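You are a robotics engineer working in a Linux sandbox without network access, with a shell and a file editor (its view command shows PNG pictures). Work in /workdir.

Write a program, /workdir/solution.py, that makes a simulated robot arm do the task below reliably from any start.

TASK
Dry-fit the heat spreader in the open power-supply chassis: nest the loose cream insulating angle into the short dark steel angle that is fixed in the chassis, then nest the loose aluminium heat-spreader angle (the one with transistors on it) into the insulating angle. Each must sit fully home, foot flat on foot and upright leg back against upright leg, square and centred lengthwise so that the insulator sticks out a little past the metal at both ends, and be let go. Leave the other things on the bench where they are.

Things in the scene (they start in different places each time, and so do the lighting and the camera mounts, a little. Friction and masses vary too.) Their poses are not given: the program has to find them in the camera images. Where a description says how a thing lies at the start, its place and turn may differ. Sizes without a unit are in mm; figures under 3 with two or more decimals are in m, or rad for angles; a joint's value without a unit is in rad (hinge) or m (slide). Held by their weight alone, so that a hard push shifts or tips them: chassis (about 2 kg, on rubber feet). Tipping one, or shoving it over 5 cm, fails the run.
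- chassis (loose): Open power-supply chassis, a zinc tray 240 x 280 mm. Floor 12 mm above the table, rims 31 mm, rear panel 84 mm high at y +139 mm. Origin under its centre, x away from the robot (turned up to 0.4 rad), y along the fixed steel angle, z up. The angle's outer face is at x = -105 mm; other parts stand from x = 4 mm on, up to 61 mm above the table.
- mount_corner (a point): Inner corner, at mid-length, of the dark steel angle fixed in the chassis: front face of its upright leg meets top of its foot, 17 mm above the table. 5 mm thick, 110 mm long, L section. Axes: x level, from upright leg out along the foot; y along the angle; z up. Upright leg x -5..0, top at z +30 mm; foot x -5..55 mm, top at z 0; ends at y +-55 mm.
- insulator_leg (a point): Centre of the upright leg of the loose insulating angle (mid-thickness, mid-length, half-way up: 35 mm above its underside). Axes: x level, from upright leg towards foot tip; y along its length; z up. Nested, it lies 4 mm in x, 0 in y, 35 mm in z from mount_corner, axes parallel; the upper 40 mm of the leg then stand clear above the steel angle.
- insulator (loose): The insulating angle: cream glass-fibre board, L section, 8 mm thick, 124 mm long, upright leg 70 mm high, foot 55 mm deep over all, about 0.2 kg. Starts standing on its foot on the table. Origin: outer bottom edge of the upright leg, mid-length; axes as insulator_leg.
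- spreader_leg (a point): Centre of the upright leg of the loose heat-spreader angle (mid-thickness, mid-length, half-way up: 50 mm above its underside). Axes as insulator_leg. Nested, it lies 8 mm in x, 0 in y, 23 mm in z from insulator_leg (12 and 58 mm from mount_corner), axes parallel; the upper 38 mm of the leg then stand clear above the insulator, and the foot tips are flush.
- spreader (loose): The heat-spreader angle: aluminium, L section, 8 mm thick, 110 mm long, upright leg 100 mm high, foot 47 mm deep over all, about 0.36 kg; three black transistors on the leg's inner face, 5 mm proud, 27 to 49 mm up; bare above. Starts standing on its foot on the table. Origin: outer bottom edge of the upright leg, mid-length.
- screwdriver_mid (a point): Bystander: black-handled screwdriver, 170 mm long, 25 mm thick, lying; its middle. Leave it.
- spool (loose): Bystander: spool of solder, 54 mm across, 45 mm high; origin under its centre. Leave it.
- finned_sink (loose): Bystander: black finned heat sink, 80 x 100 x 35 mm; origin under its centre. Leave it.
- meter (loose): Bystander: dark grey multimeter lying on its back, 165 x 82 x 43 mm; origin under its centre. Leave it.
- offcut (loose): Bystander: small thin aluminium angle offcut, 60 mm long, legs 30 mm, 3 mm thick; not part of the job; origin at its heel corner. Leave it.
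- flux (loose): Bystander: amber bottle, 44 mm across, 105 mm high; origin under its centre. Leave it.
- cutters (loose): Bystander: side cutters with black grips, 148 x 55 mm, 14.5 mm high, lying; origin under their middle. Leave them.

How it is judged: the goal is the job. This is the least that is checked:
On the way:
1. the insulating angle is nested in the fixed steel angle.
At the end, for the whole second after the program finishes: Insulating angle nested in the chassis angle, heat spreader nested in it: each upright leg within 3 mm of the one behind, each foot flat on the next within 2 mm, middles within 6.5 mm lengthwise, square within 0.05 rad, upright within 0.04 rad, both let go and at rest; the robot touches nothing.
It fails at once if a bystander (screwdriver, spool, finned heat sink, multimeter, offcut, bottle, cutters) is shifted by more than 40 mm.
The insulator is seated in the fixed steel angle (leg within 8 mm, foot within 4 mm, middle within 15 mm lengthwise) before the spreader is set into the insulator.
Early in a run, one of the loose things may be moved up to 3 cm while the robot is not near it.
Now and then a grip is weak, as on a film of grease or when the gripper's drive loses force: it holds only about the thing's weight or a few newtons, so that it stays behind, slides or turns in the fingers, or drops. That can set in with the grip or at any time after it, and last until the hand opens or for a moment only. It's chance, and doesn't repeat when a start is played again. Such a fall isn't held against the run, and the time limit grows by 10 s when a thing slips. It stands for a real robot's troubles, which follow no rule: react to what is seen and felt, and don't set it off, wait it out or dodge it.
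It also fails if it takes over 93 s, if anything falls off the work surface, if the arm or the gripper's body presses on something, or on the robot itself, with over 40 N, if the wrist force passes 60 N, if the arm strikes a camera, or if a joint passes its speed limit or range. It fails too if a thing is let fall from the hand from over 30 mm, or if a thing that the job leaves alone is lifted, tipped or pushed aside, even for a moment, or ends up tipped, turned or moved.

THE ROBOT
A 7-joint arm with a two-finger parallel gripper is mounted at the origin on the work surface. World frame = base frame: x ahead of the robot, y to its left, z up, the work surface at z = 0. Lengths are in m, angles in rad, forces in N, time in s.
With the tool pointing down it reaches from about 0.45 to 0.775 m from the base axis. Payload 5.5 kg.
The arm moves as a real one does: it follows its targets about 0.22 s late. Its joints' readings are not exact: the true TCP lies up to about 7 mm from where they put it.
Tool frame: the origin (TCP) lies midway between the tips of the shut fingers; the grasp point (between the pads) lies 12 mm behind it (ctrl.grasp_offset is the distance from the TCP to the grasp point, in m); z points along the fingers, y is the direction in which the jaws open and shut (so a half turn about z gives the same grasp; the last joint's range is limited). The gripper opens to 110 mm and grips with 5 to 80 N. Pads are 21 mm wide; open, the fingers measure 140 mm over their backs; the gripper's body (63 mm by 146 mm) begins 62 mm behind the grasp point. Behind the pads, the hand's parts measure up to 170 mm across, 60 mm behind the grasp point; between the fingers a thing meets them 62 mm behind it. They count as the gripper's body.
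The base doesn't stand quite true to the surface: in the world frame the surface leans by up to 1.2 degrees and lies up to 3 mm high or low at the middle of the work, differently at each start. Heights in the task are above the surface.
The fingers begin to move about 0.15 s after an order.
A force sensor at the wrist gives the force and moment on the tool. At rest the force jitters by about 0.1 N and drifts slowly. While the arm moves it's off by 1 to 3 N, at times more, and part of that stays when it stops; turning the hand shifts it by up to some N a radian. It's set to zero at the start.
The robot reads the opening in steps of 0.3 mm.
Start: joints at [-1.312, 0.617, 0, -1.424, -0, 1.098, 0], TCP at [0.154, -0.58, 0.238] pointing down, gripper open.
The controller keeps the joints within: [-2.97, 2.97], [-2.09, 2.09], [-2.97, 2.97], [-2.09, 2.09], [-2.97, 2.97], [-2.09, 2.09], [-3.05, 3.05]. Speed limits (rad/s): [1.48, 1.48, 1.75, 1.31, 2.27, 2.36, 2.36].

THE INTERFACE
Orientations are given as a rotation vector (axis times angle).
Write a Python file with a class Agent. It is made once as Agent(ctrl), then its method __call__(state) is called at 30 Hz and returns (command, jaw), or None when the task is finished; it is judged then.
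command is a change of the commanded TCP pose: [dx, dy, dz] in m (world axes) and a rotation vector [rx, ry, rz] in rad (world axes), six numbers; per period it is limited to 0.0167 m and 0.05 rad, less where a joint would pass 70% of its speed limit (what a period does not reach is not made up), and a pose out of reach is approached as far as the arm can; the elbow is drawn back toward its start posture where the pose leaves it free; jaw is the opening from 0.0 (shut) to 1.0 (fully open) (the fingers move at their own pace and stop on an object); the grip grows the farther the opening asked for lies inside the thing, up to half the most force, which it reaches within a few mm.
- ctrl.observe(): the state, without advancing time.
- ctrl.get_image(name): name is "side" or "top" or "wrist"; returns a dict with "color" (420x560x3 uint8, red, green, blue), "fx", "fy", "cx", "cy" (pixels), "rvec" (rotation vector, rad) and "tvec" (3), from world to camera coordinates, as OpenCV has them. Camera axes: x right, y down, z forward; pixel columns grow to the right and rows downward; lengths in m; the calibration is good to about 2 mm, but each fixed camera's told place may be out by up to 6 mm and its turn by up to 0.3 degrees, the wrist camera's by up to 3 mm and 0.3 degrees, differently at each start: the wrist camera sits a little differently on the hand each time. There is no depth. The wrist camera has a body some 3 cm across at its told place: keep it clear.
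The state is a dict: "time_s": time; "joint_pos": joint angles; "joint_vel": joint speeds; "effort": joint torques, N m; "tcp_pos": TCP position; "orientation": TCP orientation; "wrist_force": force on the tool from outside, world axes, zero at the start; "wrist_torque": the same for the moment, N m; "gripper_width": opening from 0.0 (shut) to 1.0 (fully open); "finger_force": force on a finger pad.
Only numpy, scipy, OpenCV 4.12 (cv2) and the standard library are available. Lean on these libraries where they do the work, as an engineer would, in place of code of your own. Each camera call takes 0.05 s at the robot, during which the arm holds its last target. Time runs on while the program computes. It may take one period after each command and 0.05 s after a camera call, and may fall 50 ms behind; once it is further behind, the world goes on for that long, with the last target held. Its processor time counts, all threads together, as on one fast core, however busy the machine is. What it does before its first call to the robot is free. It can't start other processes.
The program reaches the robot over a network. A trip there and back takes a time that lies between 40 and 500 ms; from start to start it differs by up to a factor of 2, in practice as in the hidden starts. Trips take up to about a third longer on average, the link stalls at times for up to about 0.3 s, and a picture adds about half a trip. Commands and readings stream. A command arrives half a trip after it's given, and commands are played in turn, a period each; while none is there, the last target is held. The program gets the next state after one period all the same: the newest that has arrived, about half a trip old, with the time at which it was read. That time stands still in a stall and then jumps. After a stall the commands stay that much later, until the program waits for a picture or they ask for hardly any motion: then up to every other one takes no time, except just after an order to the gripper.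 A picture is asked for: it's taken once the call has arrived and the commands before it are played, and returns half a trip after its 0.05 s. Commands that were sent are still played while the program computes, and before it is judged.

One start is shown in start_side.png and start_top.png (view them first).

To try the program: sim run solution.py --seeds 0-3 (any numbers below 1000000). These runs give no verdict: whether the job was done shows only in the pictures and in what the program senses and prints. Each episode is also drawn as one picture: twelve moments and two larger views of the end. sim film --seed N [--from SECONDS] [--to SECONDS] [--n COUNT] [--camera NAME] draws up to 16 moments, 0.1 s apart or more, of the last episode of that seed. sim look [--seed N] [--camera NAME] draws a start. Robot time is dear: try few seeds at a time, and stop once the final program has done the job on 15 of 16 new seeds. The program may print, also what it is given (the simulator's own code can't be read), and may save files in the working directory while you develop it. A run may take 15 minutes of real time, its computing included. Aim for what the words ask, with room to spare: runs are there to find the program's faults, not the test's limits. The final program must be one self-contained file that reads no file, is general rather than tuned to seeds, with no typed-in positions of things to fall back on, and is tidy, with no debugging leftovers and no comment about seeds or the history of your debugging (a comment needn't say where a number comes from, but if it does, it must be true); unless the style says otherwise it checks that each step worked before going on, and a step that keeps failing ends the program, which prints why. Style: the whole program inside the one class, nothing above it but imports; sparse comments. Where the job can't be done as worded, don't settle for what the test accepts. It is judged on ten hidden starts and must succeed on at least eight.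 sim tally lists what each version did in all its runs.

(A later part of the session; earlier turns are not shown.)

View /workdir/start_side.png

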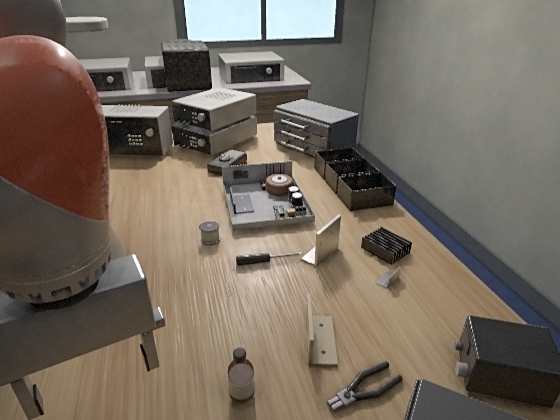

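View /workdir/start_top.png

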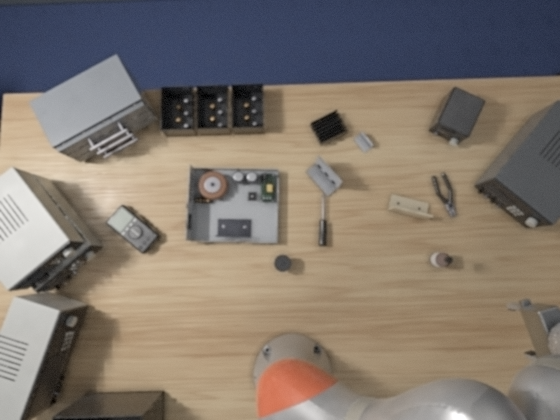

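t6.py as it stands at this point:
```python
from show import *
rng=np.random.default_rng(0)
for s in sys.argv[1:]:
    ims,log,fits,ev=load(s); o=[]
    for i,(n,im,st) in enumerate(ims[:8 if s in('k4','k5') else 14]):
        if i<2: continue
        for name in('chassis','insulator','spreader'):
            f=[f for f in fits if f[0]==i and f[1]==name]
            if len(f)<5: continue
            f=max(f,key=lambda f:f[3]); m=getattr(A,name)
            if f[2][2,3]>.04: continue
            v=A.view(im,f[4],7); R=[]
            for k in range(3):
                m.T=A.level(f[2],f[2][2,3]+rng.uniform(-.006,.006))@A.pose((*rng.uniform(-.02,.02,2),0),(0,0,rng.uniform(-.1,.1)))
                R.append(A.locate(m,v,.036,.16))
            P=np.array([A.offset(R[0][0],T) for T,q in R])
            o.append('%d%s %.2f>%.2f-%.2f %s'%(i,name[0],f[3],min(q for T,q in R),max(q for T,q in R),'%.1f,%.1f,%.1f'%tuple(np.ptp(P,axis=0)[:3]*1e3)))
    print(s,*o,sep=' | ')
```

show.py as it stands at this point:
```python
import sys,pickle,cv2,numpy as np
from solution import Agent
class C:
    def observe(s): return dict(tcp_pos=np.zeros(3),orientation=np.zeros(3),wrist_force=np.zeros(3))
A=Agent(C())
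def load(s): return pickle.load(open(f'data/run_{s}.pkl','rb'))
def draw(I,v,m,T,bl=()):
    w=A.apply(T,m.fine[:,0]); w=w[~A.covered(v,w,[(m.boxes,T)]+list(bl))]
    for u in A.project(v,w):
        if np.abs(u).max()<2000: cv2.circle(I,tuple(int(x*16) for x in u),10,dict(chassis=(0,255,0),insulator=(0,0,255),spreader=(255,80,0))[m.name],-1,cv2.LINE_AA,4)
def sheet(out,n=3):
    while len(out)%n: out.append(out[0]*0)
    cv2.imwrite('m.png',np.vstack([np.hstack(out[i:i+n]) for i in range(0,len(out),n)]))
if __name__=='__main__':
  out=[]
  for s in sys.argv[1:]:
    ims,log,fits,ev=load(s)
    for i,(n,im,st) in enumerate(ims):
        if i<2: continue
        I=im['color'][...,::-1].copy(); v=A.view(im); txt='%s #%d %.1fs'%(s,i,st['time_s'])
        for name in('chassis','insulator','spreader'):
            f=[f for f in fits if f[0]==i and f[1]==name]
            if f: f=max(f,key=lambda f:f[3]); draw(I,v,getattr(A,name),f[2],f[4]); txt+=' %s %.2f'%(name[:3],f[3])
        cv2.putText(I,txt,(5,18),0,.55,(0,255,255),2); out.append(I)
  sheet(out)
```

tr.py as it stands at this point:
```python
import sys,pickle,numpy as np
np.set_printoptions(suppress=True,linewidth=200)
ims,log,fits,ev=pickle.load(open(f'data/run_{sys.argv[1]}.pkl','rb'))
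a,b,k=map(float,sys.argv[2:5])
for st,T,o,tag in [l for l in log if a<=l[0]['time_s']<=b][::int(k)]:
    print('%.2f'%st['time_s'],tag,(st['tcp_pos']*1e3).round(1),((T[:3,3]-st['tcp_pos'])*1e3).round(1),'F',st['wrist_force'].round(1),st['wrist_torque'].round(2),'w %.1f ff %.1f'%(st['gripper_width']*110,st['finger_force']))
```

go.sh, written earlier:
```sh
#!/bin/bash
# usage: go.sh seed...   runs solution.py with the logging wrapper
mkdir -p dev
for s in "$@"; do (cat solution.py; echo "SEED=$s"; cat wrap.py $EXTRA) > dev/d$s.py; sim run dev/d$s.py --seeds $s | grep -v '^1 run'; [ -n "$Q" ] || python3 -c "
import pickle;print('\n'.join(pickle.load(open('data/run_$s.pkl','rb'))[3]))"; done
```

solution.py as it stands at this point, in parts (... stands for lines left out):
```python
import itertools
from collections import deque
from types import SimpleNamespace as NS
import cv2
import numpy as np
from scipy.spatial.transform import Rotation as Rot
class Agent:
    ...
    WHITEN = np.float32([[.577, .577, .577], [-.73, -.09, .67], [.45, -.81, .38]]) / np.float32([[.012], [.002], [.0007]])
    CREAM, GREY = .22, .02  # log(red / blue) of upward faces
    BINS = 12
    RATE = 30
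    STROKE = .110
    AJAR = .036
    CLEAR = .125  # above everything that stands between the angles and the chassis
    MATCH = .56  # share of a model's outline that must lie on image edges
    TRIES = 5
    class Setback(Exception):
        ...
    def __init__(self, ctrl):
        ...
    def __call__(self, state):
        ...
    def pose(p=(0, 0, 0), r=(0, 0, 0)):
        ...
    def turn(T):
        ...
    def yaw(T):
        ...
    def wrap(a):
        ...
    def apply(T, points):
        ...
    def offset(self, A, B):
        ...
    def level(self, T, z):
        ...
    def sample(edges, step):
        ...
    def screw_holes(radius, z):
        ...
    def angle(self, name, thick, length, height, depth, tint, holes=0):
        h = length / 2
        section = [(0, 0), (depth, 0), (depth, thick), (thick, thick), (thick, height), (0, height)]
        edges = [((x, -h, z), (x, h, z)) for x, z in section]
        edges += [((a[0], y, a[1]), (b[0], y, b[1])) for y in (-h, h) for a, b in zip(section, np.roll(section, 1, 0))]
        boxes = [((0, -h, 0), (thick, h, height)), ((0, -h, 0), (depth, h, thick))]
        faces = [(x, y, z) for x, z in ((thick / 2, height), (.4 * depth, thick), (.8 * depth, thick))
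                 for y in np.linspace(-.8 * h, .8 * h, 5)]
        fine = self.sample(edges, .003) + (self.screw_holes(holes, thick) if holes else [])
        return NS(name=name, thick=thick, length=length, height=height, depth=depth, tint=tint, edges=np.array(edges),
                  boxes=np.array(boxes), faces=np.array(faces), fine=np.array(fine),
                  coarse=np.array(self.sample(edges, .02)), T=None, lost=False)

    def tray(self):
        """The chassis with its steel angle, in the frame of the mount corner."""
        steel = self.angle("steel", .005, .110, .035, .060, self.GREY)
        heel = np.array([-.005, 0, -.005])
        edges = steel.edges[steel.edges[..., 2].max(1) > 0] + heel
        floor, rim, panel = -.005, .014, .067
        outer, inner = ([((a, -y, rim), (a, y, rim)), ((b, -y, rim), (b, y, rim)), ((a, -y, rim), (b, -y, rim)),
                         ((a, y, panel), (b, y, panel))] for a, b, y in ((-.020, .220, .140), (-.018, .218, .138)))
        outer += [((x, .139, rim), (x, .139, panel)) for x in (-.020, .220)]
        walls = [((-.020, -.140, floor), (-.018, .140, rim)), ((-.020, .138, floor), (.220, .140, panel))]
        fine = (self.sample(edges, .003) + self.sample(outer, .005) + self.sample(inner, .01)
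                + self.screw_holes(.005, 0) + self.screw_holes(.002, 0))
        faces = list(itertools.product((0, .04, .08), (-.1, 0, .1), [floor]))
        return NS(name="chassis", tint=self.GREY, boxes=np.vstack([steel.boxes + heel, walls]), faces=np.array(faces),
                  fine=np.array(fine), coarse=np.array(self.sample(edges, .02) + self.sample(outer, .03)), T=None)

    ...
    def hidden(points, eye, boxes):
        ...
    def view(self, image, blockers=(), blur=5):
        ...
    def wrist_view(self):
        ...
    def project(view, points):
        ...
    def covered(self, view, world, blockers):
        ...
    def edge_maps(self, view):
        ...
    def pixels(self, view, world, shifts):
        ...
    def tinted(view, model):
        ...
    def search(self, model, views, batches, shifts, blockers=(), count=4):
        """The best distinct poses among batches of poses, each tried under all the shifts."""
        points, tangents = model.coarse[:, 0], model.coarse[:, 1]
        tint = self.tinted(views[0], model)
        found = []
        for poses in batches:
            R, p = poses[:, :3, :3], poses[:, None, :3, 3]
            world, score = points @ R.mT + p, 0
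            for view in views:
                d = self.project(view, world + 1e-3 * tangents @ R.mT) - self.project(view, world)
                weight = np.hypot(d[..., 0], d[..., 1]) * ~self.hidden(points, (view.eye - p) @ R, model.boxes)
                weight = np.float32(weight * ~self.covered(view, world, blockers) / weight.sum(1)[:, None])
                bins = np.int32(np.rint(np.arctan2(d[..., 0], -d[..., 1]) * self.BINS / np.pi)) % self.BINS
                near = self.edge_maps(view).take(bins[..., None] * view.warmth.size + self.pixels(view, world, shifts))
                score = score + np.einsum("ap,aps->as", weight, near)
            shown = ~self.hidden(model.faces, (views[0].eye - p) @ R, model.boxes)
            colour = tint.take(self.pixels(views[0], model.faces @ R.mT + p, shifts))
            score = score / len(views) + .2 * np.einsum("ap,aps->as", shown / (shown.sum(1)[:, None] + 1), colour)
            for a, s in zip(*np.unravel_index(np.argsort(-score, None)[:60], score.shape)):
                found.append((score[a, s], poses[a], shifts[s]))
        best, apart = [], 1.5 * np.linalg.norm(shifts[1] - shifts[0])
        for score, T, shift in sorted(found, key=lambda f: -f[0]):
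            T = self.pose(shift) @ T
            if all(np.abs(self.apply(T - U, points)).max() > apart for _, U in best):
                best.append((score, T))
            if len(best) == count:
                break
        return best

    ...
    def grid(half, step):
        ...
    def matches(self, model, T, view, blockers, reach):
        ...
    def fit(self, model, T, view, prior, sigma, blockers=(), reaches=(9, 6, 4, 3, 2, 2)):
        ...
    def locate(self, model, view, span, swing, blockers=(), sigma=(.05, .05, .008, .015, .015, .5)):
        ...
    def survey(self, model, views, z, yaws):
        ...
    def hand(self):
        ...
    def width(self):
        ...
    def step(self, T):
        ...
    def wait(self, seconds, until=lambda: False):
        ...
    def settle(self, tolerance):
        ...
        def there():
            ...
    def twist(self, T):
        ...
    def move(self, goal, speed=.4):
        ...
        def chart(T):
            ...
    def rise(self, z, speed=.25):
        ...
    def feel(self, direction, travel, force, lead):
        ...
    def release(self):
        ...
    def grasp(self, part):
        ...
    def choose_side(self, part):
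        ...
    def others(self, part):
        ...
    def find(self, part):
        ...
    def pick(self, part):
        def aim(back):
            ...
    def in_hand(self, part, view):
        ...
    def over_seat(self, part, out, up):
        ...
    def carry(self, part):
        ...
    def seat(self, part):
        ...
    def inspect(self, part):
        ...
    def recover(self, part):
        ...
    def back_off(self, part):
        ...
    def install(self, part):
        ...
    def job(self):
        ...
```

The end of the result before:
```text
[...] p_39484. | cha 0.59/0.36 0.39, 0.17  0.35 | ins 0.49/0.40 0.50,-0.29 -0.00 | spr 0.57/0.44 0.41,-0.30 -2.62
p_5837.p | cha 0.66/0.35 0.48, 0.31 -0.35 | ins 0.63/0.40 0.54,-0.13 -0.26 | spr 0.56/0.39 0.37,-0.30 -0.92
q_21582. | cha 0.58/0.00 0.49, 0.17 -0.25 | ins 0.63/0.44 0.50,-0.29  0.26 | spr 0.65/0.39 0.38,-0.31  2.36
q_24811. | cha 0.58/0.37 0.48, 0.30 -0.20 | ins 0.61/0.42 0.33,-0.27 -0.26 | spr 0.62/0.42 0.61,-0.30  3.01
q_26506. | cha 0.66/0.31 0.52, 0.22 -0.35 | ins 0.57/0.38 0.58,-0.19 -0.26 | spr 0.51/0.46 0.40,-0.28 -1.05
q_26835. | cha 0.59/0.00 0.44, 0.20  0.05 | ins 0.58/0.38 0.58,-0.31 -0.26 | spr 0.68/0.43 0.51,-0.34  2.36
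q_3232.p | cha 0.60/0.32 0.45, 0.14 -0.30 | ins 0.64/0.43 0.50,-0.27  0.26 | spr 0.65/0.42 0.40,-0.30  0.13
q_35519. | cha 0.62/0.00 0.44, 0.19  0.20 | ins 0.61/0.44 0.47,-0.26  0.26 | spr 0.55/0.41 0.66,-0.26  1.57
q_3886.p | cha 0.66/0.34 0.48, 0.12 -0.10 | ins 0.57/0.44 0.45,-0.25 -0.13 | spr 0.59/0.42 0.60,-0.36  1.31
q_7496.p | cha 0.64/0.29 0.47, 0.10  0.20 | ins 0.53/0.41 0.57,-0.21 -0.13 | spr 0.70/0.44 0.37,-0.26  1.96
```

```bash
cd /workdir; python3 - <<'E'
s=open('solution.py').read()
s=s.replace("""        points, tangents = model.coarse[:, 0], model.coarse[:, 1]
""","""        points, tangents = (model.coarse if len(views) > 1 else model.medium).swapaxes(0, 1)
""")
s=s.replace("""        fine = self.sample(edges, .003) + (self.screw_holes(holes, thick) if holes else [])
""","""        rings, coarse = self.screw_holes(holes, thick) if holes else [], self.sample(edges, .02)
        ends = self.sample(edges[len(section):], .008)
""")
s=s.replace("""fine=np.array(fine),
                  coarse=np.array(self.sample(edges, .02)), T=None, lost=False)""","""fine=np.array(self.sample(edges, .003) + rings),
                  medium=np.array(coarse + ends[::2] + rings[::3]), coarse=np.array(coarse), T=None, lost=False)""")
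s=s.replace("""        fine = (self.sample(edges, .003) + self.sample(outer, .005) + self.sample(inner, .01)
                + self.screw_holes(.005, 0) + self.screw_holes(.002, 0))
""","""        rings, coarse = self.screw_holes(.005, 0), self.sample(edges, .02) + self.sample(outer, .03)
        fine = self.sample(edges, .003) + self.sample(outer, .005) + self.sample(inner, .01) + rings + self.screw_holes(.002, 0)
""")
s=s.replace("coarse=np.array(self.sample(edges, .02) + self.sample(outer, .03)), T=None)","medium=np.array(coarse + rings[::2]), coarse=np.array(coarse), T=None)")
open('solution.py','w').write(s)
E
export OPENBLAS_NUM_THREADS=1; python3 t6.py k1 k2 k3 >o6 & python3 t6.py k4 k7 > o5 & python3 t6.py k5 k6; wait; cat o6 o5; Q=1 ./go.sh 4 5 11 12 13 14
```

```text
k5 | 2i 0.91>0.91-0.91 0.0,0.0,0.1 | 3i 0.72>0.81-0.82 0.0,0.0,0.2 | 4c 0.52>0.88-0.90 0.2,0.2,0.6 | 5c 0.35>0.87-0.88 0.0,0.0,0.0 | 6c 0.55>0.90-0.91 0.0,0.1,0.2 | 7c 0.36>0.87-0.87 0.0,0.0,0.1
k6 | 2i 0.87>0.83-0.91 0.2,0.1,0.6 | 3i 0.79>0.78-0.79 0.0,0.1,0.1 | 4c 0.92>0.92-0.92 0.0,0.0,0.0 | 6i 0.85>0.89-0.90 0.1,0.4,0.8 | 7s 0.75>0.75-0.77 0.1,0.3,0.4 | 8s 0.80>0.74-0.79 0.0,0.1,0.3 | 9i 0.93>0.93-0.93 0.0,0.0,0.1 | 11s 0.78>0.81-0.83 0.6,2.5,4.2
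k1 | 2i 0.92>0.89-0.91 0.1,0.1,0.3 | 3c 0.90>0.89-0.89 0.0,0.1,0.1 | 4i 0.83>0.83-0.83 0.0,0.1,0.3 | 5s 0.79>0.79-0.80 0.0,0.0,0.1 | 6i 0.84>0.84-0.85 0.1,0.1,0.4 | 7s 0.75>0.74-0.76 0.0,0.2,0.4
k2 | 2i 0.89>0.89-0.89 0.0,0.0,0.1 | 3c 0.61>0.89-0.89 0.0,0.0,0.1 | 4i 0.92>0.92-0.92 0.0,0.0,0.1 | 5s 0.80>0.80-0.84 0.0,0.3,1.1 | 6i 0.88>0.89-0.89 0.0,0.0,0.1 | 7s 0.78>0.77-0.79 0.0,0.0,0.1
k3 | 2i 0.87>0.87-0.87 0.0,0.0,0.1 | 3c 0.80>0.83-0.84 0.0,0.0,0.1 | 4i 0.81>0.80-0.81 0.0,0.1,0.1 | 5s 0.73>0.72-0.74 0.0,0.0,0.3 | 6i 0.83>0.88-0.88 0.1,0.1,0.4 | 7s 0.76>0.73-0.75 0.1,0.2,1.0
k4 | 2i 0.85>0.85-0.85 0.0,0.0,0.1 | 3i 0.91>0.88-0.91 0.0,0.0,0.1 | 4i 0.81>0.81-0.83 0.0,0.1,0.1 | 5c 0.84>0.88-0.88 0.0,0.0,0.0 | 7i 0.85>0.91-0.91 0.1,0.4,0.8
k7 | 2i 0.90>0.90-0.90 0.0,0.0,0.0 | 3i 0.88>0.84-0.85 0.0,0.0,0.0 | 4c 0.90>0.92-0.92 0.0,0.0,0.1 | 6i 0.94>0.93-0.94 0.0,0.1,0.1 | 7s 0.79>0.79-0.81 0.0,0.1,0.4 | 8s 0.79>0.72-0.73 0.0,0.1,0.2 | 9i 0.81>0.80-0.80 0.0,0.0,0.1 | 11s 0.74>0.71-0.73 0.1,0.2,0.9
seed 4: ran (51.15 s, 2.6 s of it while the program computed)
  peaks (forces smoothed over 0.04 s; joint_speed as a share of its limit): {'wrist_N': 17.51, 'joint_speed': 0.46}
  printed:
    The insulator is home: gap 0.1 mm, off centre -1.1 mm, skew 0.001 rad.
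    The spreader is home: gap 0.3 mm, off centre -1.2 mm, skew 0.001 rad.
seed 4 drawn, picture: /workdir/pics/film_19_4.png
seed 5: ran (49.08 s, 2.58 s of it while the program computed)
  peaks (forces smoothed over 0.04 s; joint_speed as a share of its limit): {'wrist_N': 15.44, 'joint_speed': 0.48}
  printed:
    The insulator is home: gap 0.2 mm, off centre -0.9 mm, skew 0.001 rad.
    The spreader is home: gap -0.1 mm, off centre 0.4 mm, skew -0.001 rad.
seed 5 drawn, picture: /workdir/pics/film_20_5.png
seed 11: ran (48.68 s, 2.08 s of it while the program computed)
  peaks (forces smoothed over 0.04 s; joint_speed as a share of its limit): {'wrist_N': 11.05, 'joint_speed': 0.48}
  printed:
    The insulator is home: gap 0.1 mm, off centre -1.4 mm, skew 0.001 rad.
    The spreader is home: gap -0.0 mm, off centre 0.5 mm, skew 0.004 rad.
seed 11 drawn, picture: /workdir/pics/film_21_11.png
seed 12: ran (51.25 s, 2.95 s of it while the program computed)
  peaks (forces smoothed over 0.04 s; joint_speed as a share of its limit): {'wrist_N': 9.36, 'joint_speed': 0.49}
  printed:
    The insulator is home: gap 0.0 mm, off centre 0.4 mm, skew 0.002 rad.
    The spreader is home: gap -0.3 mm, off centre -2.2 mm, skew 0.012 rad.
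seed 12 drawn, picture: /workdir/pics/film_22_12.png
seed 13: ran (46.3 s, 2.6 s of it while the program computed)
  peaks (forces smoothed over 0.04 s; joint_speed as a share of its limit): {'wrist_N': 13.04, 'joint_speed': 0.49}
  printed:
    The insulator is home: gap 0.4 mm, off centre -0.7 mm, skew 0.001 rad.
    The spreader is home: gap -0.6 mm, off centre -1.4 mm, skew 0.008 rad.
seed 13 drawn, picture: /workdir/pics/film_23_13.png
seed 14: ran (48.37 s, 2.66 s of it while the program computed)
  peaks (forces smoothed over 0.04 s; joint_speed as a share of its limit): {'wrist_N': 24.21, 'joint_speed': 0.47}
  printed:
    The insulator is home: gap -0.1 mm, off centre -1.2 mm, skew 0.001 rad.
    The spreader is home: gap -0.2 mm, off centre -1.4 mm, skew 0.006 rad.
seed 14 drawn, picture: /workdir/pics/film_24_14.png
```

View /workdir/pics/film_22_12.png

```bash
cd /workdir; python3 show.py 12; Q=1 ./go.sh 15 16 17 18 19 20 | grep -v -e drawn -e printed
```

View /workdir/m.png

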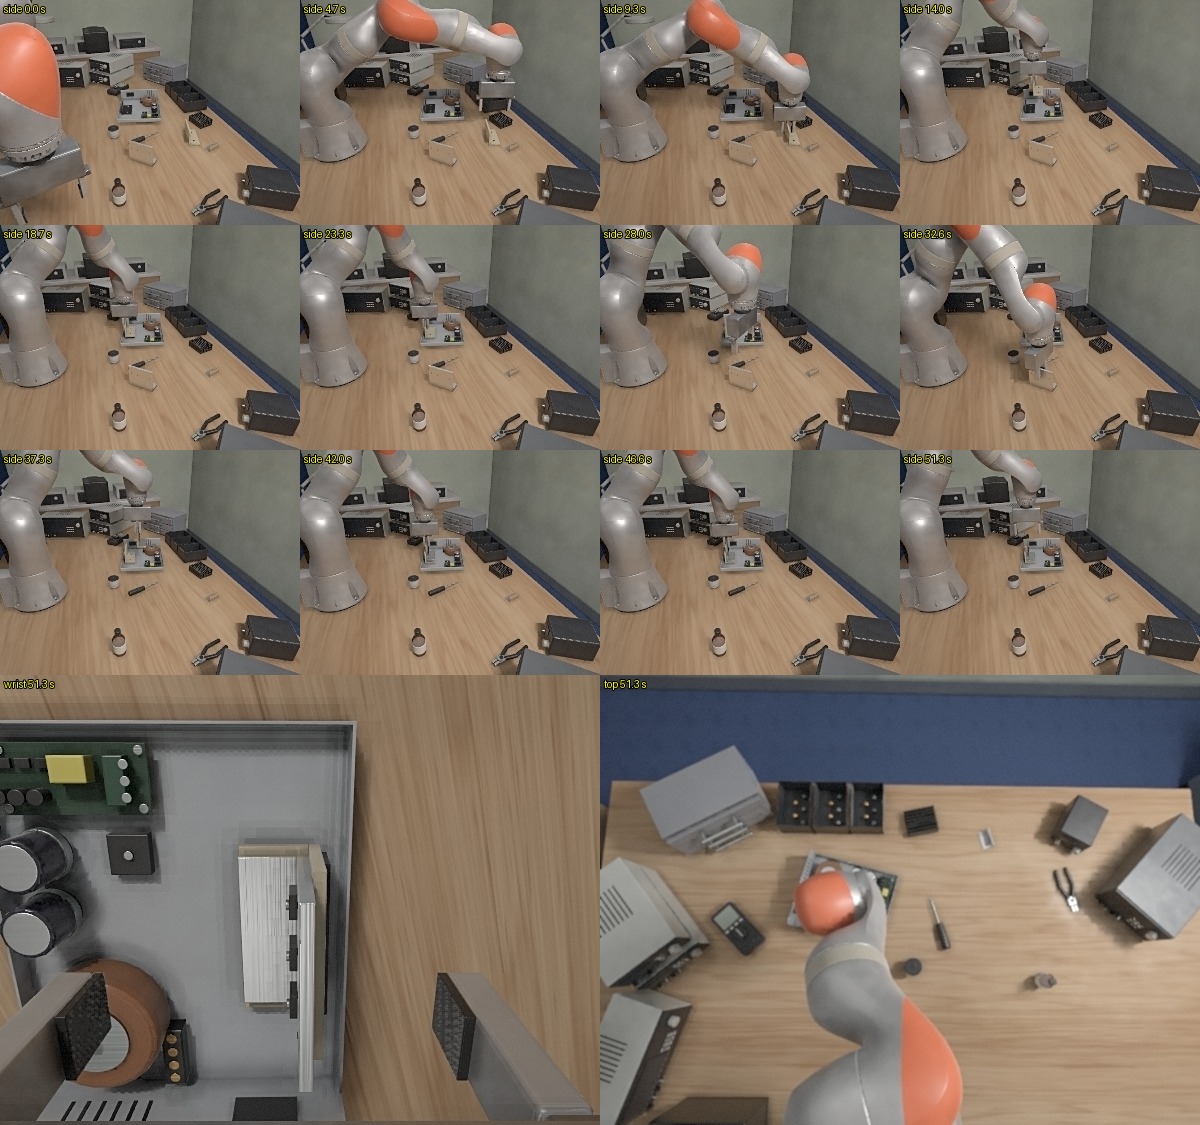

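```text
seed 15: ran (49.24 s, 3.0 s of it while the program computed)
  peaks (forces smoothed over 0.04 s; joint_speed as a share of its limit): {'wrist_N': 16.52, 'joint_speed': 0.49}
    The insulator is home: gap 0.4 mm, off centre -0.3 mm, skew 0.003 rad.
    The spreader is home: gap -0.0 mm, off centre -1.4 mm, skew 0.003 rad.
seed 16: stopped at 26.92 s: the force at the wrist passed 60 N (26.92 s, 1.95 s of it while the program computed)
  peaks (forces smoothed over 0.04 s; joint_speed as a share of its limit): {'wrist_N': 65.94, 'joint_speed': 0.5}
    The insulator is home: gap -0.1 mm, off centre -0.8 mm, skew 0.000 rad.
seed 17: ran (59.36 s, 4.1 s of it while the program computed)
  peaks (forces smoothed over 0.04 s; joint_speed as a share of its limit): {'wrist_N': 25.21, 'joint_speed': 0.5}
    Setback: the insulator slipped out of the fingers.
    The insulator is home: gap 0.2 mm, off centre -0.5 mm, skew -0.000 rad.
    The spreader is home: gap -0.4 mm, off centre -1.0 mm, skew 0.002 rad.
seed 18: ran (46.7 s, 2.36 s of it while the program computed)
  peaks (forces smoothed over 0.04 s; joint_speed as a share of its limit): {'wrist_N': 19.93, 'joint_speed': 0.5}
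    The insulator is home: gap -0.2 mm, off centre -1.6 mm, skew 0.005 rad.
    The spreader is home: gap 0.3 mm, off centre 0.9 mm, skew -0.003 rad.
seed 19: ran (47.43 s, 2.64 s of it while the program computed)
  peaks (forces smoothed over 0.04 s; joint_speed as a share of its limit): {'wrist_N': 20.11, 'joint_speed': 0.49}
    The insulator is home: gap -0.1 mm, off centre -0.9 mm, skew 0.000 rad.
    The spreader is home: gap -0.2 mm, off centre -1.1 mm, skew 0.004 rad.
seed 20: ran (57.94 s, 3.36 s of it while the program computed)
  peaks (forces smoothed over 0.04 s; joint_speed as a share of its limit): {'wrist_N': 25.09, 'joint_speed': 0.53}
    The insulator is home: gap 0.3 mm, off centre -0.8 mm, skew 0.001 rad.
    Setback: the spreader slipped out of the fingers.
    The spreader is home: gap -0.0 mm, off centre 0.3 mm, skew -0.001 rad.
```

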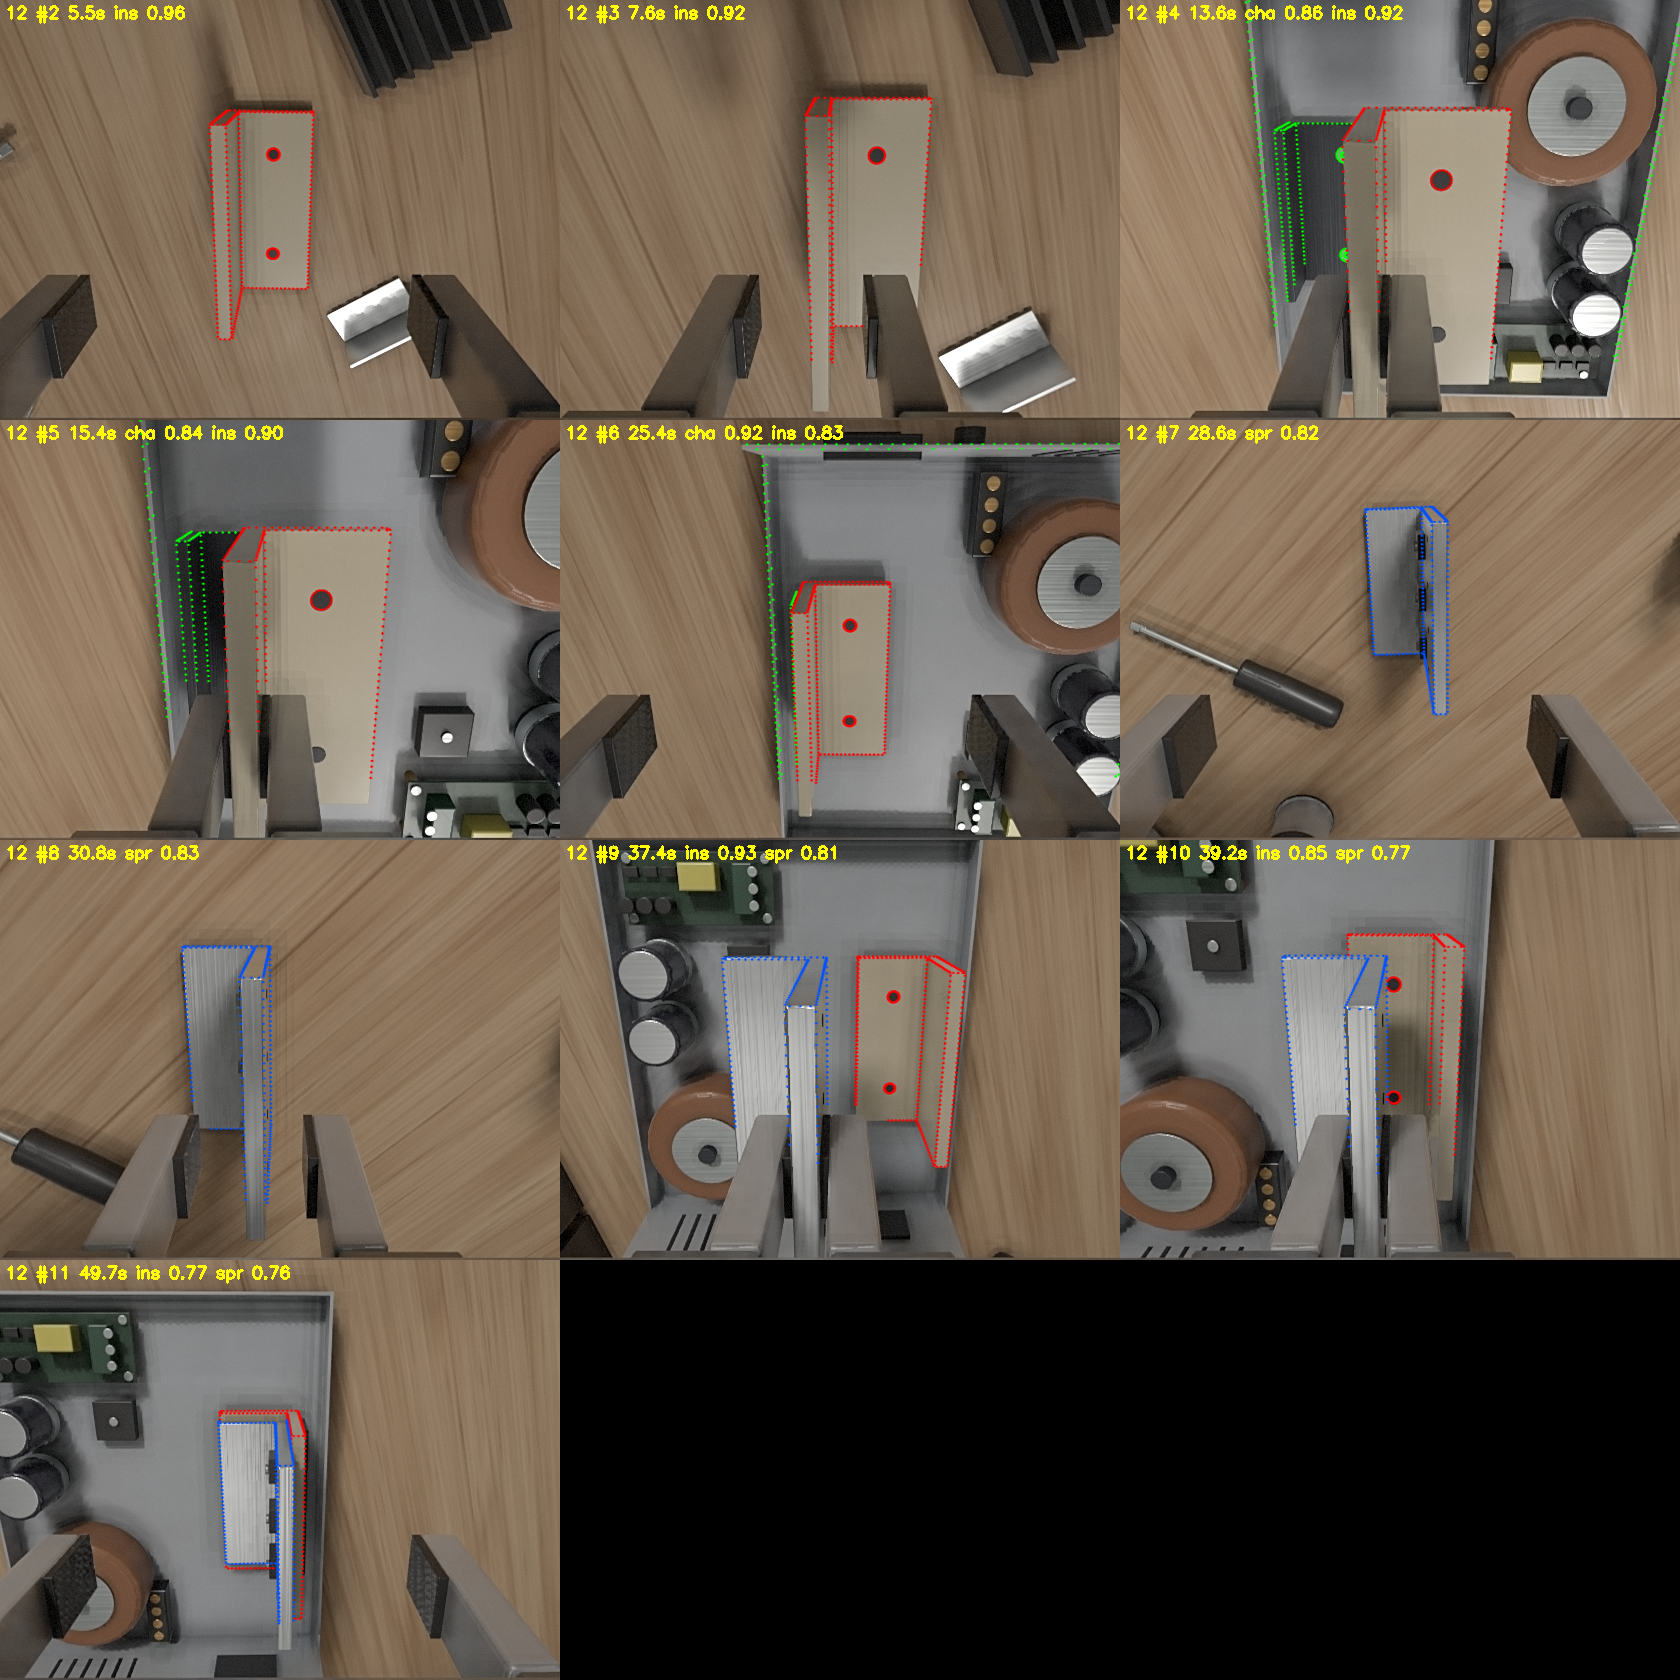

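```bash
cd /workdir; for s in 16 17 20; do python3 -c "
import pickle;print('\n'.join(pickle.load(open('data/run_$s.pkl','rb'))[3]))"; done; python3 tr.py 16 24 27 6; python3 tr.py 17 7 14 5; python3 tr.py 20 30 37 5; python3 show.py 16; sim film --seed 16 --from 23 --to 27 --n 6
```

View /workdir/m.png

```text
  0.0 survey chassis 0.49 [0.494 0.107 0.017] -0.1
  0.0 survey insulator 0.95 [ 0.506 -0.231  0.   ] -0.0
  0.0 survey spreader 0.49 [0.373 0.636 0.   ] 0.65
  0.0 install insulator
  0.0 find insulator
  3.9 pick insulator
 10.2 carry insulator
 14.1   grip [ 1.6 -0.6  0.7 -8.1  0.6 -0.3] side -1 base [0.5003 0.1119 0.0248] [0.002 0.009]
 14.1 seat insulator
 16.9   feel [-1.   0.1  0. ] True 3.4
 20.2   feel [-0. -0. -1.] True 5.6
 20.9 inspect insulator
 22.7 install spreader
 22.7 find spreader
  0.0 survey chassis 0.46 [0.44  0.113 0.017] -0.1
  0.0 survey insulator 0.99 [ 0.314 -0.372  0.   ] 0.13
  0.0 survey spreader 0.36 [ 0.638 -0.216  0.   ] 0.13
  0.0 install insulator
  0.0 find insulator
  4.3 pick insulator
  9.7 SETBACK pick the insulator slipped out of the fingers
  9.7 back_off insulator
 10.3 recover insulator
 12.1 find insulator
 14.7 pick insulator
 20.1 carry insulator
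 25.1   grip [ 1.4 -0.3 -0.6  0.8  1.4 -0.6] side -1 base [0.4601 0.1254 0.0244] [-0.006 -0.01 ]
 25.1 seat insulator
 28.4   feel [-1.   0.1 -0. ] True 3.5
 31.6   feel [ 0.  0. -1.] True 4.5
 32.4 inspect insulator
 34.5 install spreader
 34.5 find spreader
 37.4 pick spreader
 43.0 carry spreader
 47.5   grip [ 1.3  0.  -0.3  1.1  2.1 -0.7] side -1 base [0.4599 0.1252 0.0244] [-0.003 -0.012]
 47.5 seat spreader
 50.8   feel [-1.   0.1 -0. ] True 3.9
 54.9   feel [ 0.  0. -1.] True 6.2
 55.7 inspect spreader
  0.0 survey chassis 0.35 [0.41  0.134 0.017] 0.05
  0.0 survey insulator 0.48 [ 0.388 -0.427  0.   ] 0.39
  0.0 survey spreader 0.3 [ 0.609 -0.249  0.   ] -2.88
  0.0 install insulator
  0.0 find insulator
  4.0 pick insulator
  9.3 carry insulator
 14.3   grip [ 0.9 -0.5 -2.   0.2 -5.9  1.2] side -1 base [0.3954 0.1309 0.0194] [-0.015  0.011]
 14.3 seat insulator
 17.6   feel [-1. -0. -0.] True 3.9
 20.9   feel [ 0. -0. -1.] True 5.0
 21.6 inspect insulator
 23.7 install spreader
 23.7 find spreader
 26.2 pick spreader
 31.2 SETBACK pick the spreader slipped out of the fingers
 31.2 back_off spreader
 31.8 recover spreader
 33.4 find spreader
 35.8 pick spreader
 41.0 carry spreader
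 46.6   grip [-1.3  0.3  0.   7.7  2.9  1. ] side 1 base [0.3935 0.1276 0.0179] [-0.015  0.016]
 46.6 seat spreader
 49.9   feel [-1. -0. -0.] True 4.1
 53.6   feel [ 0. -0. -1.] True 5.9
 54.4 inspect spreader
7.01 pick [ 322.1 -372.8   82.6] [ 0.2 -0.  -9.3] F [0.4 0.2 0.2] [-0.02  0.01  0.01] w 36.0 ff 0.0
7.18 pick [ 322.1 -372.9   82.5] [  0.3  -0.  -22.3] F [ 0.5 -0.   0.6] [-0.01 -0.    0.01] w 36.0 ff 0.0
7.34 pick [ 322.2 -372.9   79.8] [  0.4  -0.  -32.7] F [0.5 0.6 0.9] [-0.02  0.01  0.  ] w 36.0 ff 0.0
7.52 pick [ 322.4 -372.9   70.5] [  0.4  -0.  -32.1] F [0.5 0.4 0.4] [-0.02  0.01 -0.  ] w 36.0 ff 0.0
7.68 pick [ 322.5 -373.    58.8] [  0.3   0.  -21.1] F [ 0.3  0.1 -0.4] [-0.02  0.01  0.01] w 36.0 ff 0.0
7.84 pick [ 322.7 -373.    47.8] [  0.1   0.  -10. ] F [ 1.1 -0.  -1.5] [-0.03  0.    0.01] w 36.0 ff 0.0
8.02 pick [ 322.7 -372.9   40.6] [ 0.1 -0.  -2.9] F [ 0.6 -0.4 -0.5] [-0.02  0.01  0.01] w 36.0 ff 0.0
8.18 pick [ 322.8 -372.9   38.5] [ 0.  -0.  -0.8] F [ 0.6 -0.   0.1] [-0.02  0.01  0.01] w 36.0 ff 0.0
8.34 pick [ 322.8 -372.9   37.9] [ 0.   0.  -0.2] F [0.3 0.2 0.1] [-0.02  0.01 -0.  ] w 36.0 ff 0.0
8.50 pick [ 322.8 -372.9   37.8] [ 0. -0. -0.] F [ 0.4  0.1 -0. ] [-0.01 -0.    0.  ] w 11.5 ff 0.0
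8.68 pick [ 322.8 -373.    37.8] [0.  0.  0.2] F [-0.2  1.   5.2] [ 0.21 -0.14  0.02] w 7.9 ff 40.0
8.85 pick [ 322.8 -373.    37.8] [1.7 0.1 8.4] F [ 0.4 -0.2  0.4] [-0.06 -0.12  0.01] w 7.9 ff 5.8
9.01 pick [ 322.8 -373.    37.8] [ 3.   0.1 15. ] F [ 0.8 -0.  -0.3] [-0.02 -0.19  0.01] w 7.9 ff 5.8
9.18 pick [ 323.3 -372.9   40.6] [ 2.5  0.  20.6] F [-0.1 -0.1 -1. ] [-0.03  0.07  0.01] w 7.9 ff 5.8
9.33 pick [ 324.6 -372.9   46.6] [ 1.3  0.  49.8] F [ 0.2  0.1 -0.1] [-0.02  0.07  0.01] w 7.9 ff 5.8
9.52 pick [ 325.4 -372.8   53.1] [ 0.4 -0.  82.9] F [-0.  -0.1 -1.7] [-0.02  0.07  0.01] w 7.9 ff 5.8
9.68 pick [ 325.8 -372.9   70.9] [ 0.1  0.  91.1] F [-0.2  0.2 -1. ] [-0.02  0.   -0.  ] w 5.4 ff 0.0
9.85 release [ 326.2 -373.3  103. ] [-0.4  0.5 59. ] F [ 1.1  0.  -0.1] [-0.03  0.01 -0.  ] w 0.6 ff 0.0
10.02 release [ 326.4 -373.5  136.8] [-0.6  0.6 25.2] F [-0.9 -0.5  2.5] [-0.01  0.01  0.  ] w 0.6 ff 0.0
10.18 release [ 326.1 -373.2  154.6] [-0.3  0.4  7.4] F [-0.2  0.2  1.2] [-0.02  0.01  0.  ] w 17.2 ff 0.0
10.34 recover [ 325.9 -373.   159.9] [-0.1  0.1  4.2] F [0.3 0.1 0.6] [-0.02  0.01  0.  ] w 35.4 ff 0.0
10.52 recover [ 325.8 -372.9  161.5] [ 3.1  0.3 19.2] F [ 0.5 -0.1  0. ] [-0.01  0.01 -0.  ] w 36.0 ff 0.0
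10.68 recover [ 325.8 -372.8  162.7] [11.7  0.9 63.4] F [ 0.3  0.  -0.3] [-0.02  0.    0.  ] w 36.0 ff 0.0
10.84 recover [ 326.4 -372.8  166.9] [18.2  1.6 96.6] F [ 0.   0.2 -1.8] [-0.02  0.04  0.  ] w 58.7 ff 0.0
11.02 recover [ 331.1 -372.7  190.9] [14.5  1.6 78.1] F [ 0.7  0.4 -1.2] [-0.02  0.03 -0.  ] w 107.4 ff 0.0
11.18 recover [ 338.4 -372.6  226.8] [ 7.3  1.5 42.2] F [0.5 0.1 1.1] [-0.01 -0.01  0.  ] w 109.9 ff 0.0
11.34 recover [ 343.6 -371.9  254.8] [ 2.1  0.8 14.2] F [ 0.9 -0.4  1.5] [ 0.   -0.01  0.01] w 109.9 ff 0.0
11.51 recover [ 345.1 -371.4  265.1] [0.5 0.3 3.9] F [0.3 0.4 1. ] [0.   0.01 0.01] w 109.9 ff 0.0
11.68 find [ 345.5 -371.2  268.1] [0.1 0.1 0.8] F [ 0.3 -0.1  0.2] [-0.01  0.01  0.  ] w 109.9 ff 0.0
13.11 find [ 345.6 -371.1  269. ] [  0.7   0.1 -16.7] F [ 0.4 -0.1 -0. ] [-0.    0.01  0.  ] w 109.9 ff 0.0
13.26 find [ 345.7 -371.1  269. ] [  2.6   0.5 -62. ] F [ 0.6 -0.1  0.2] [-0.01  0.01  0.  ] w 109.9 ff 0.0
13.44 find [ 345.9 -371.2  264.3] [  3.8   0.8 -94.8] F [0.  0.3 2.2] [-0.01  0.02  0.01] w 109.9 ff 0.0
13.59 find [ 347.1 -371.3  243.3] [  2.9   1.  -79.3] F [ 0.1 -0.4  2. ] [-0.01  0.02  0.01] w 109.9 ff 0.0
13.77 find [ 349.  -371.3  203.8] [  1.1   1.  -39.8] F [ 0.   0.7 -1.6] [-0.01  0.    0.01] w 109.9 ff 0.0
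13.93 find [ 349.7 -370.7  177. ] [  0.3   0.4 -13. ] F [ 0.6  0.  -1.8] [-0.01  0.    0.  ] w 109.9 ff 0.0
30.00 pick [ 601.8 -246.5   77.4] [ 0.   0.  -0.2] F [ 0.1  0.1 -0. ] [-0.02  0.01  0.  ] w 36.0 ff 0.0
30.18 pick [ 601.8 -246.5   77.3] [ 0. -0. -0.] F [-0.5  0.   0.8] [-0.01  0.08  0.01] w 7.9 ff 40.0
30.34 pick [ 601.8 -246.5   77.3] [-0.9 -0.3  4.6] F [-0.5  0.1  1.3] [-0.01  0.13  0.01] w 7.9 ff 15.0
30.51 pick [ 601.8 -246.5   77.3] [-2.7 -0.8 13.7] F [-0.2  0.   0.6] [-0.04  0.08  0.01] w 7.9 ff 10.2
30.67 pick [ 601.4 -246.6   79. ] [-2.6 -0.8 15.3] F [ 0.7  0.2 -1.3] [ 0.02 -0.07 -0.01] w 7.9 ff 10.2
30.82 pick [ 600.3 -246.9   84.9] [-1.5 -0.5 35.4] F [ 0.9  0.2 -0.8] [ 0.   -0.06 -0.01] w 7.9 ff 10.2
31.00 pick [ 599.3 -247.3   90.8] [-0.5 -0.1 69.3] F [ 0.4  0.4 -1.7] [ 0.01 -0.07 -0.  ] w 7.9 ff 10.2
31.16 pick [ 598.9 -247.3  103.1] [-0.  -0.1 88.3] F [ 0.   0.1 -3.2] [-0.02  0.05 -0.  ] w 7.9 ff 10.2
31.34 release [ 599.2 -247.5  135.5] [-0.4  0.1 58.4] F [ 0.9 -0.1 -0.8] [-0.01  0.01  0.  ] w 0.6 ff 0.0
31.49 release [ 599.5 -247.7  166.1] [-0.6  0.3 27.8] F [-0.7  0.3  1.8] [-0.02  0.01 -0.  ] w 0.6 ff 0.0
31.68 release [ 599.2 -247.6  186.7] [-0.4  0.2  7.2] F [-0.   0.6  1.4] [-0.01  0.   -0.  ] w 17.2 ff 0.0
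31.84 recover [ 599.  -247.5  192.1] [-0.2  0.   4. ] F [0.  0.1 0.5] [-0.01  0.01  0.01] w 35.4 ff 0.0
32.01 recover [ 598.8 -247.5  193.6] [-4.  -1.  18.9] F [-0.1  0.2 -0.3] [-0.01  0.01  0.  ] w 36.0 ff 0.0
32.17 recover [ 598.8 -247.4  195.1] [-14.1  -3.6  59.5] F [ 0.2 -0.1 -0.3] [-0.01 -0.    0.  ] w 36.0 ff 0.0
32.34 recover [ 596.9 -247.8  203. ] [-16.1  -4.2  67.9] F [ 1.1 -0.3 -2.7] [-0.   -0.01  0.  ] w 78.1 ff 0.0
32.50 recover [ 591.2 -249.6  228.7] [-10.4  -2.4  42.3] F [-0.2  0.8  1.1] [-0.01  0.   -0.  ] w 108.6 ff 0.0
32.67 recover [ 585.  -251.3  255.8] [-4.2 -0.7 15.2] F [-1.1  0.4  1.8] [-0.02  0.03  0.01] w 109.9 ff 0.0
32.83 recover [ 582.  -251.9  266.8] [-1.2 -0.1  4.2] F [-0.3  0.2  0.5] [-0.    0.01 -0.  ] w 109.9 ff 0.0
32.99 recover [ 581.1 -252.   269.9] [-0.4 -0.   1.1] F [ 0.  -0.1 -0.5] [-0.    0.01  0.01] w 109.9 ff 0.0
34.11 find [ 580.8 -252.   271. ] [ -0.7  -0.1 -10.1] F [-0.1  0.  -0.1] [-0.  0.  0.] w 109.9 ff 0.0
34.11 find [ 580.8 -252.   271. ] [ -3.5  -0.6 -50.8] F [-0.1  0.  -0.1] [-0.  0.  0.] w 109.9 ff 0.0
34.46 find [ 580.7 -252.   270.9] [ -5.   -0.9 -74.1] F [-0.   0.1 -0.4] [-0. -0.  0.] w 109.9 ff 0.0
34.62 find [ 580.7 -252.1  268.6] [ -5.   -0.8 -72.6] F [-0.4 -0.5  2.1] [-0.   -0.01 -0.  ] w 109.9 ff 0.0
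34.79 find [ 579.7 -252.5  249.2] [ -4.1  -0.5 -53.2] F [0.2 0.2 1.2] [ 0.   -0.01 -0.  ] w 109.9 ff 0.0
34.96 find [ 577.6 -252.8  218.8] [ -2.   -0.1 -22.8] F [-0.4 -0.7 -1.5] [-0.01  0.01  0.  ] w 109.9 ff 0.0
35.12 find [ 576.2 -252.9  202.7] [-0.6 -0.  -6.7] F [-0.1  0.1 -0.4] [-0.   -0.01 -0.  ] w 109.9 ff 0.0
35.28 find [ 575.8 -253.   197.9] [-0.1  0.  -1.9] F [-0.  -0.2 -0.4] [-0.01 -0.01 -0.  ] w 109.9 ff 0.0
35.30 find [ 575.8 -252.9  197.7] [-0.1 -0.  -1.7] F [-0.1  0.  -0.2] [-0.01  0.    0.  ] w 109.9 ff 0.0
36.15 pick [ 575.6 -252.9  196. ] [ 3.5  1.1 -7.8] F [ 0.  0. -0.] [-0.01 -0.01  0.  ] w 109.9 ff 0.0
36.32 pick [ 575.6 -252.9  196. ] [ 17.    5.7 -38.1] F [0.1 0.3 0.1] [-0.  0. -0.] w 109.9 ff 0.0
36.49 pick [ 577.5 -252.5  192.2] [ 20.7   7.2 -46.9] F [-1.  -0.2  1.4] [-0.02  0.04  0.01] w 77.8 ff 0.0
36.64 pick [ 584.8 -250.2  176.2] [ 13.5   4.9 -33.4] F [-0.6 -1.  -0.3] [-0.    0.01  0.01] w 38.7 ff 0.0
36.83 pick [ 593.9 -246.8  155.3] [  4.5   1.4 -27.8] F [ 0.8  0.4 -1.1] [ 0.01 -0.03  0.01] w 36.0 ff 0.0
36.99 pick [ 597.1 -245.7  146.8] [  1.4   0.2 -26.6] F [0.3 0.7 0.4] [ 0.01 -0.01 -0.01] w 36.0 ff 0.0
picture: /workdir/pics/part_1_16.png
```

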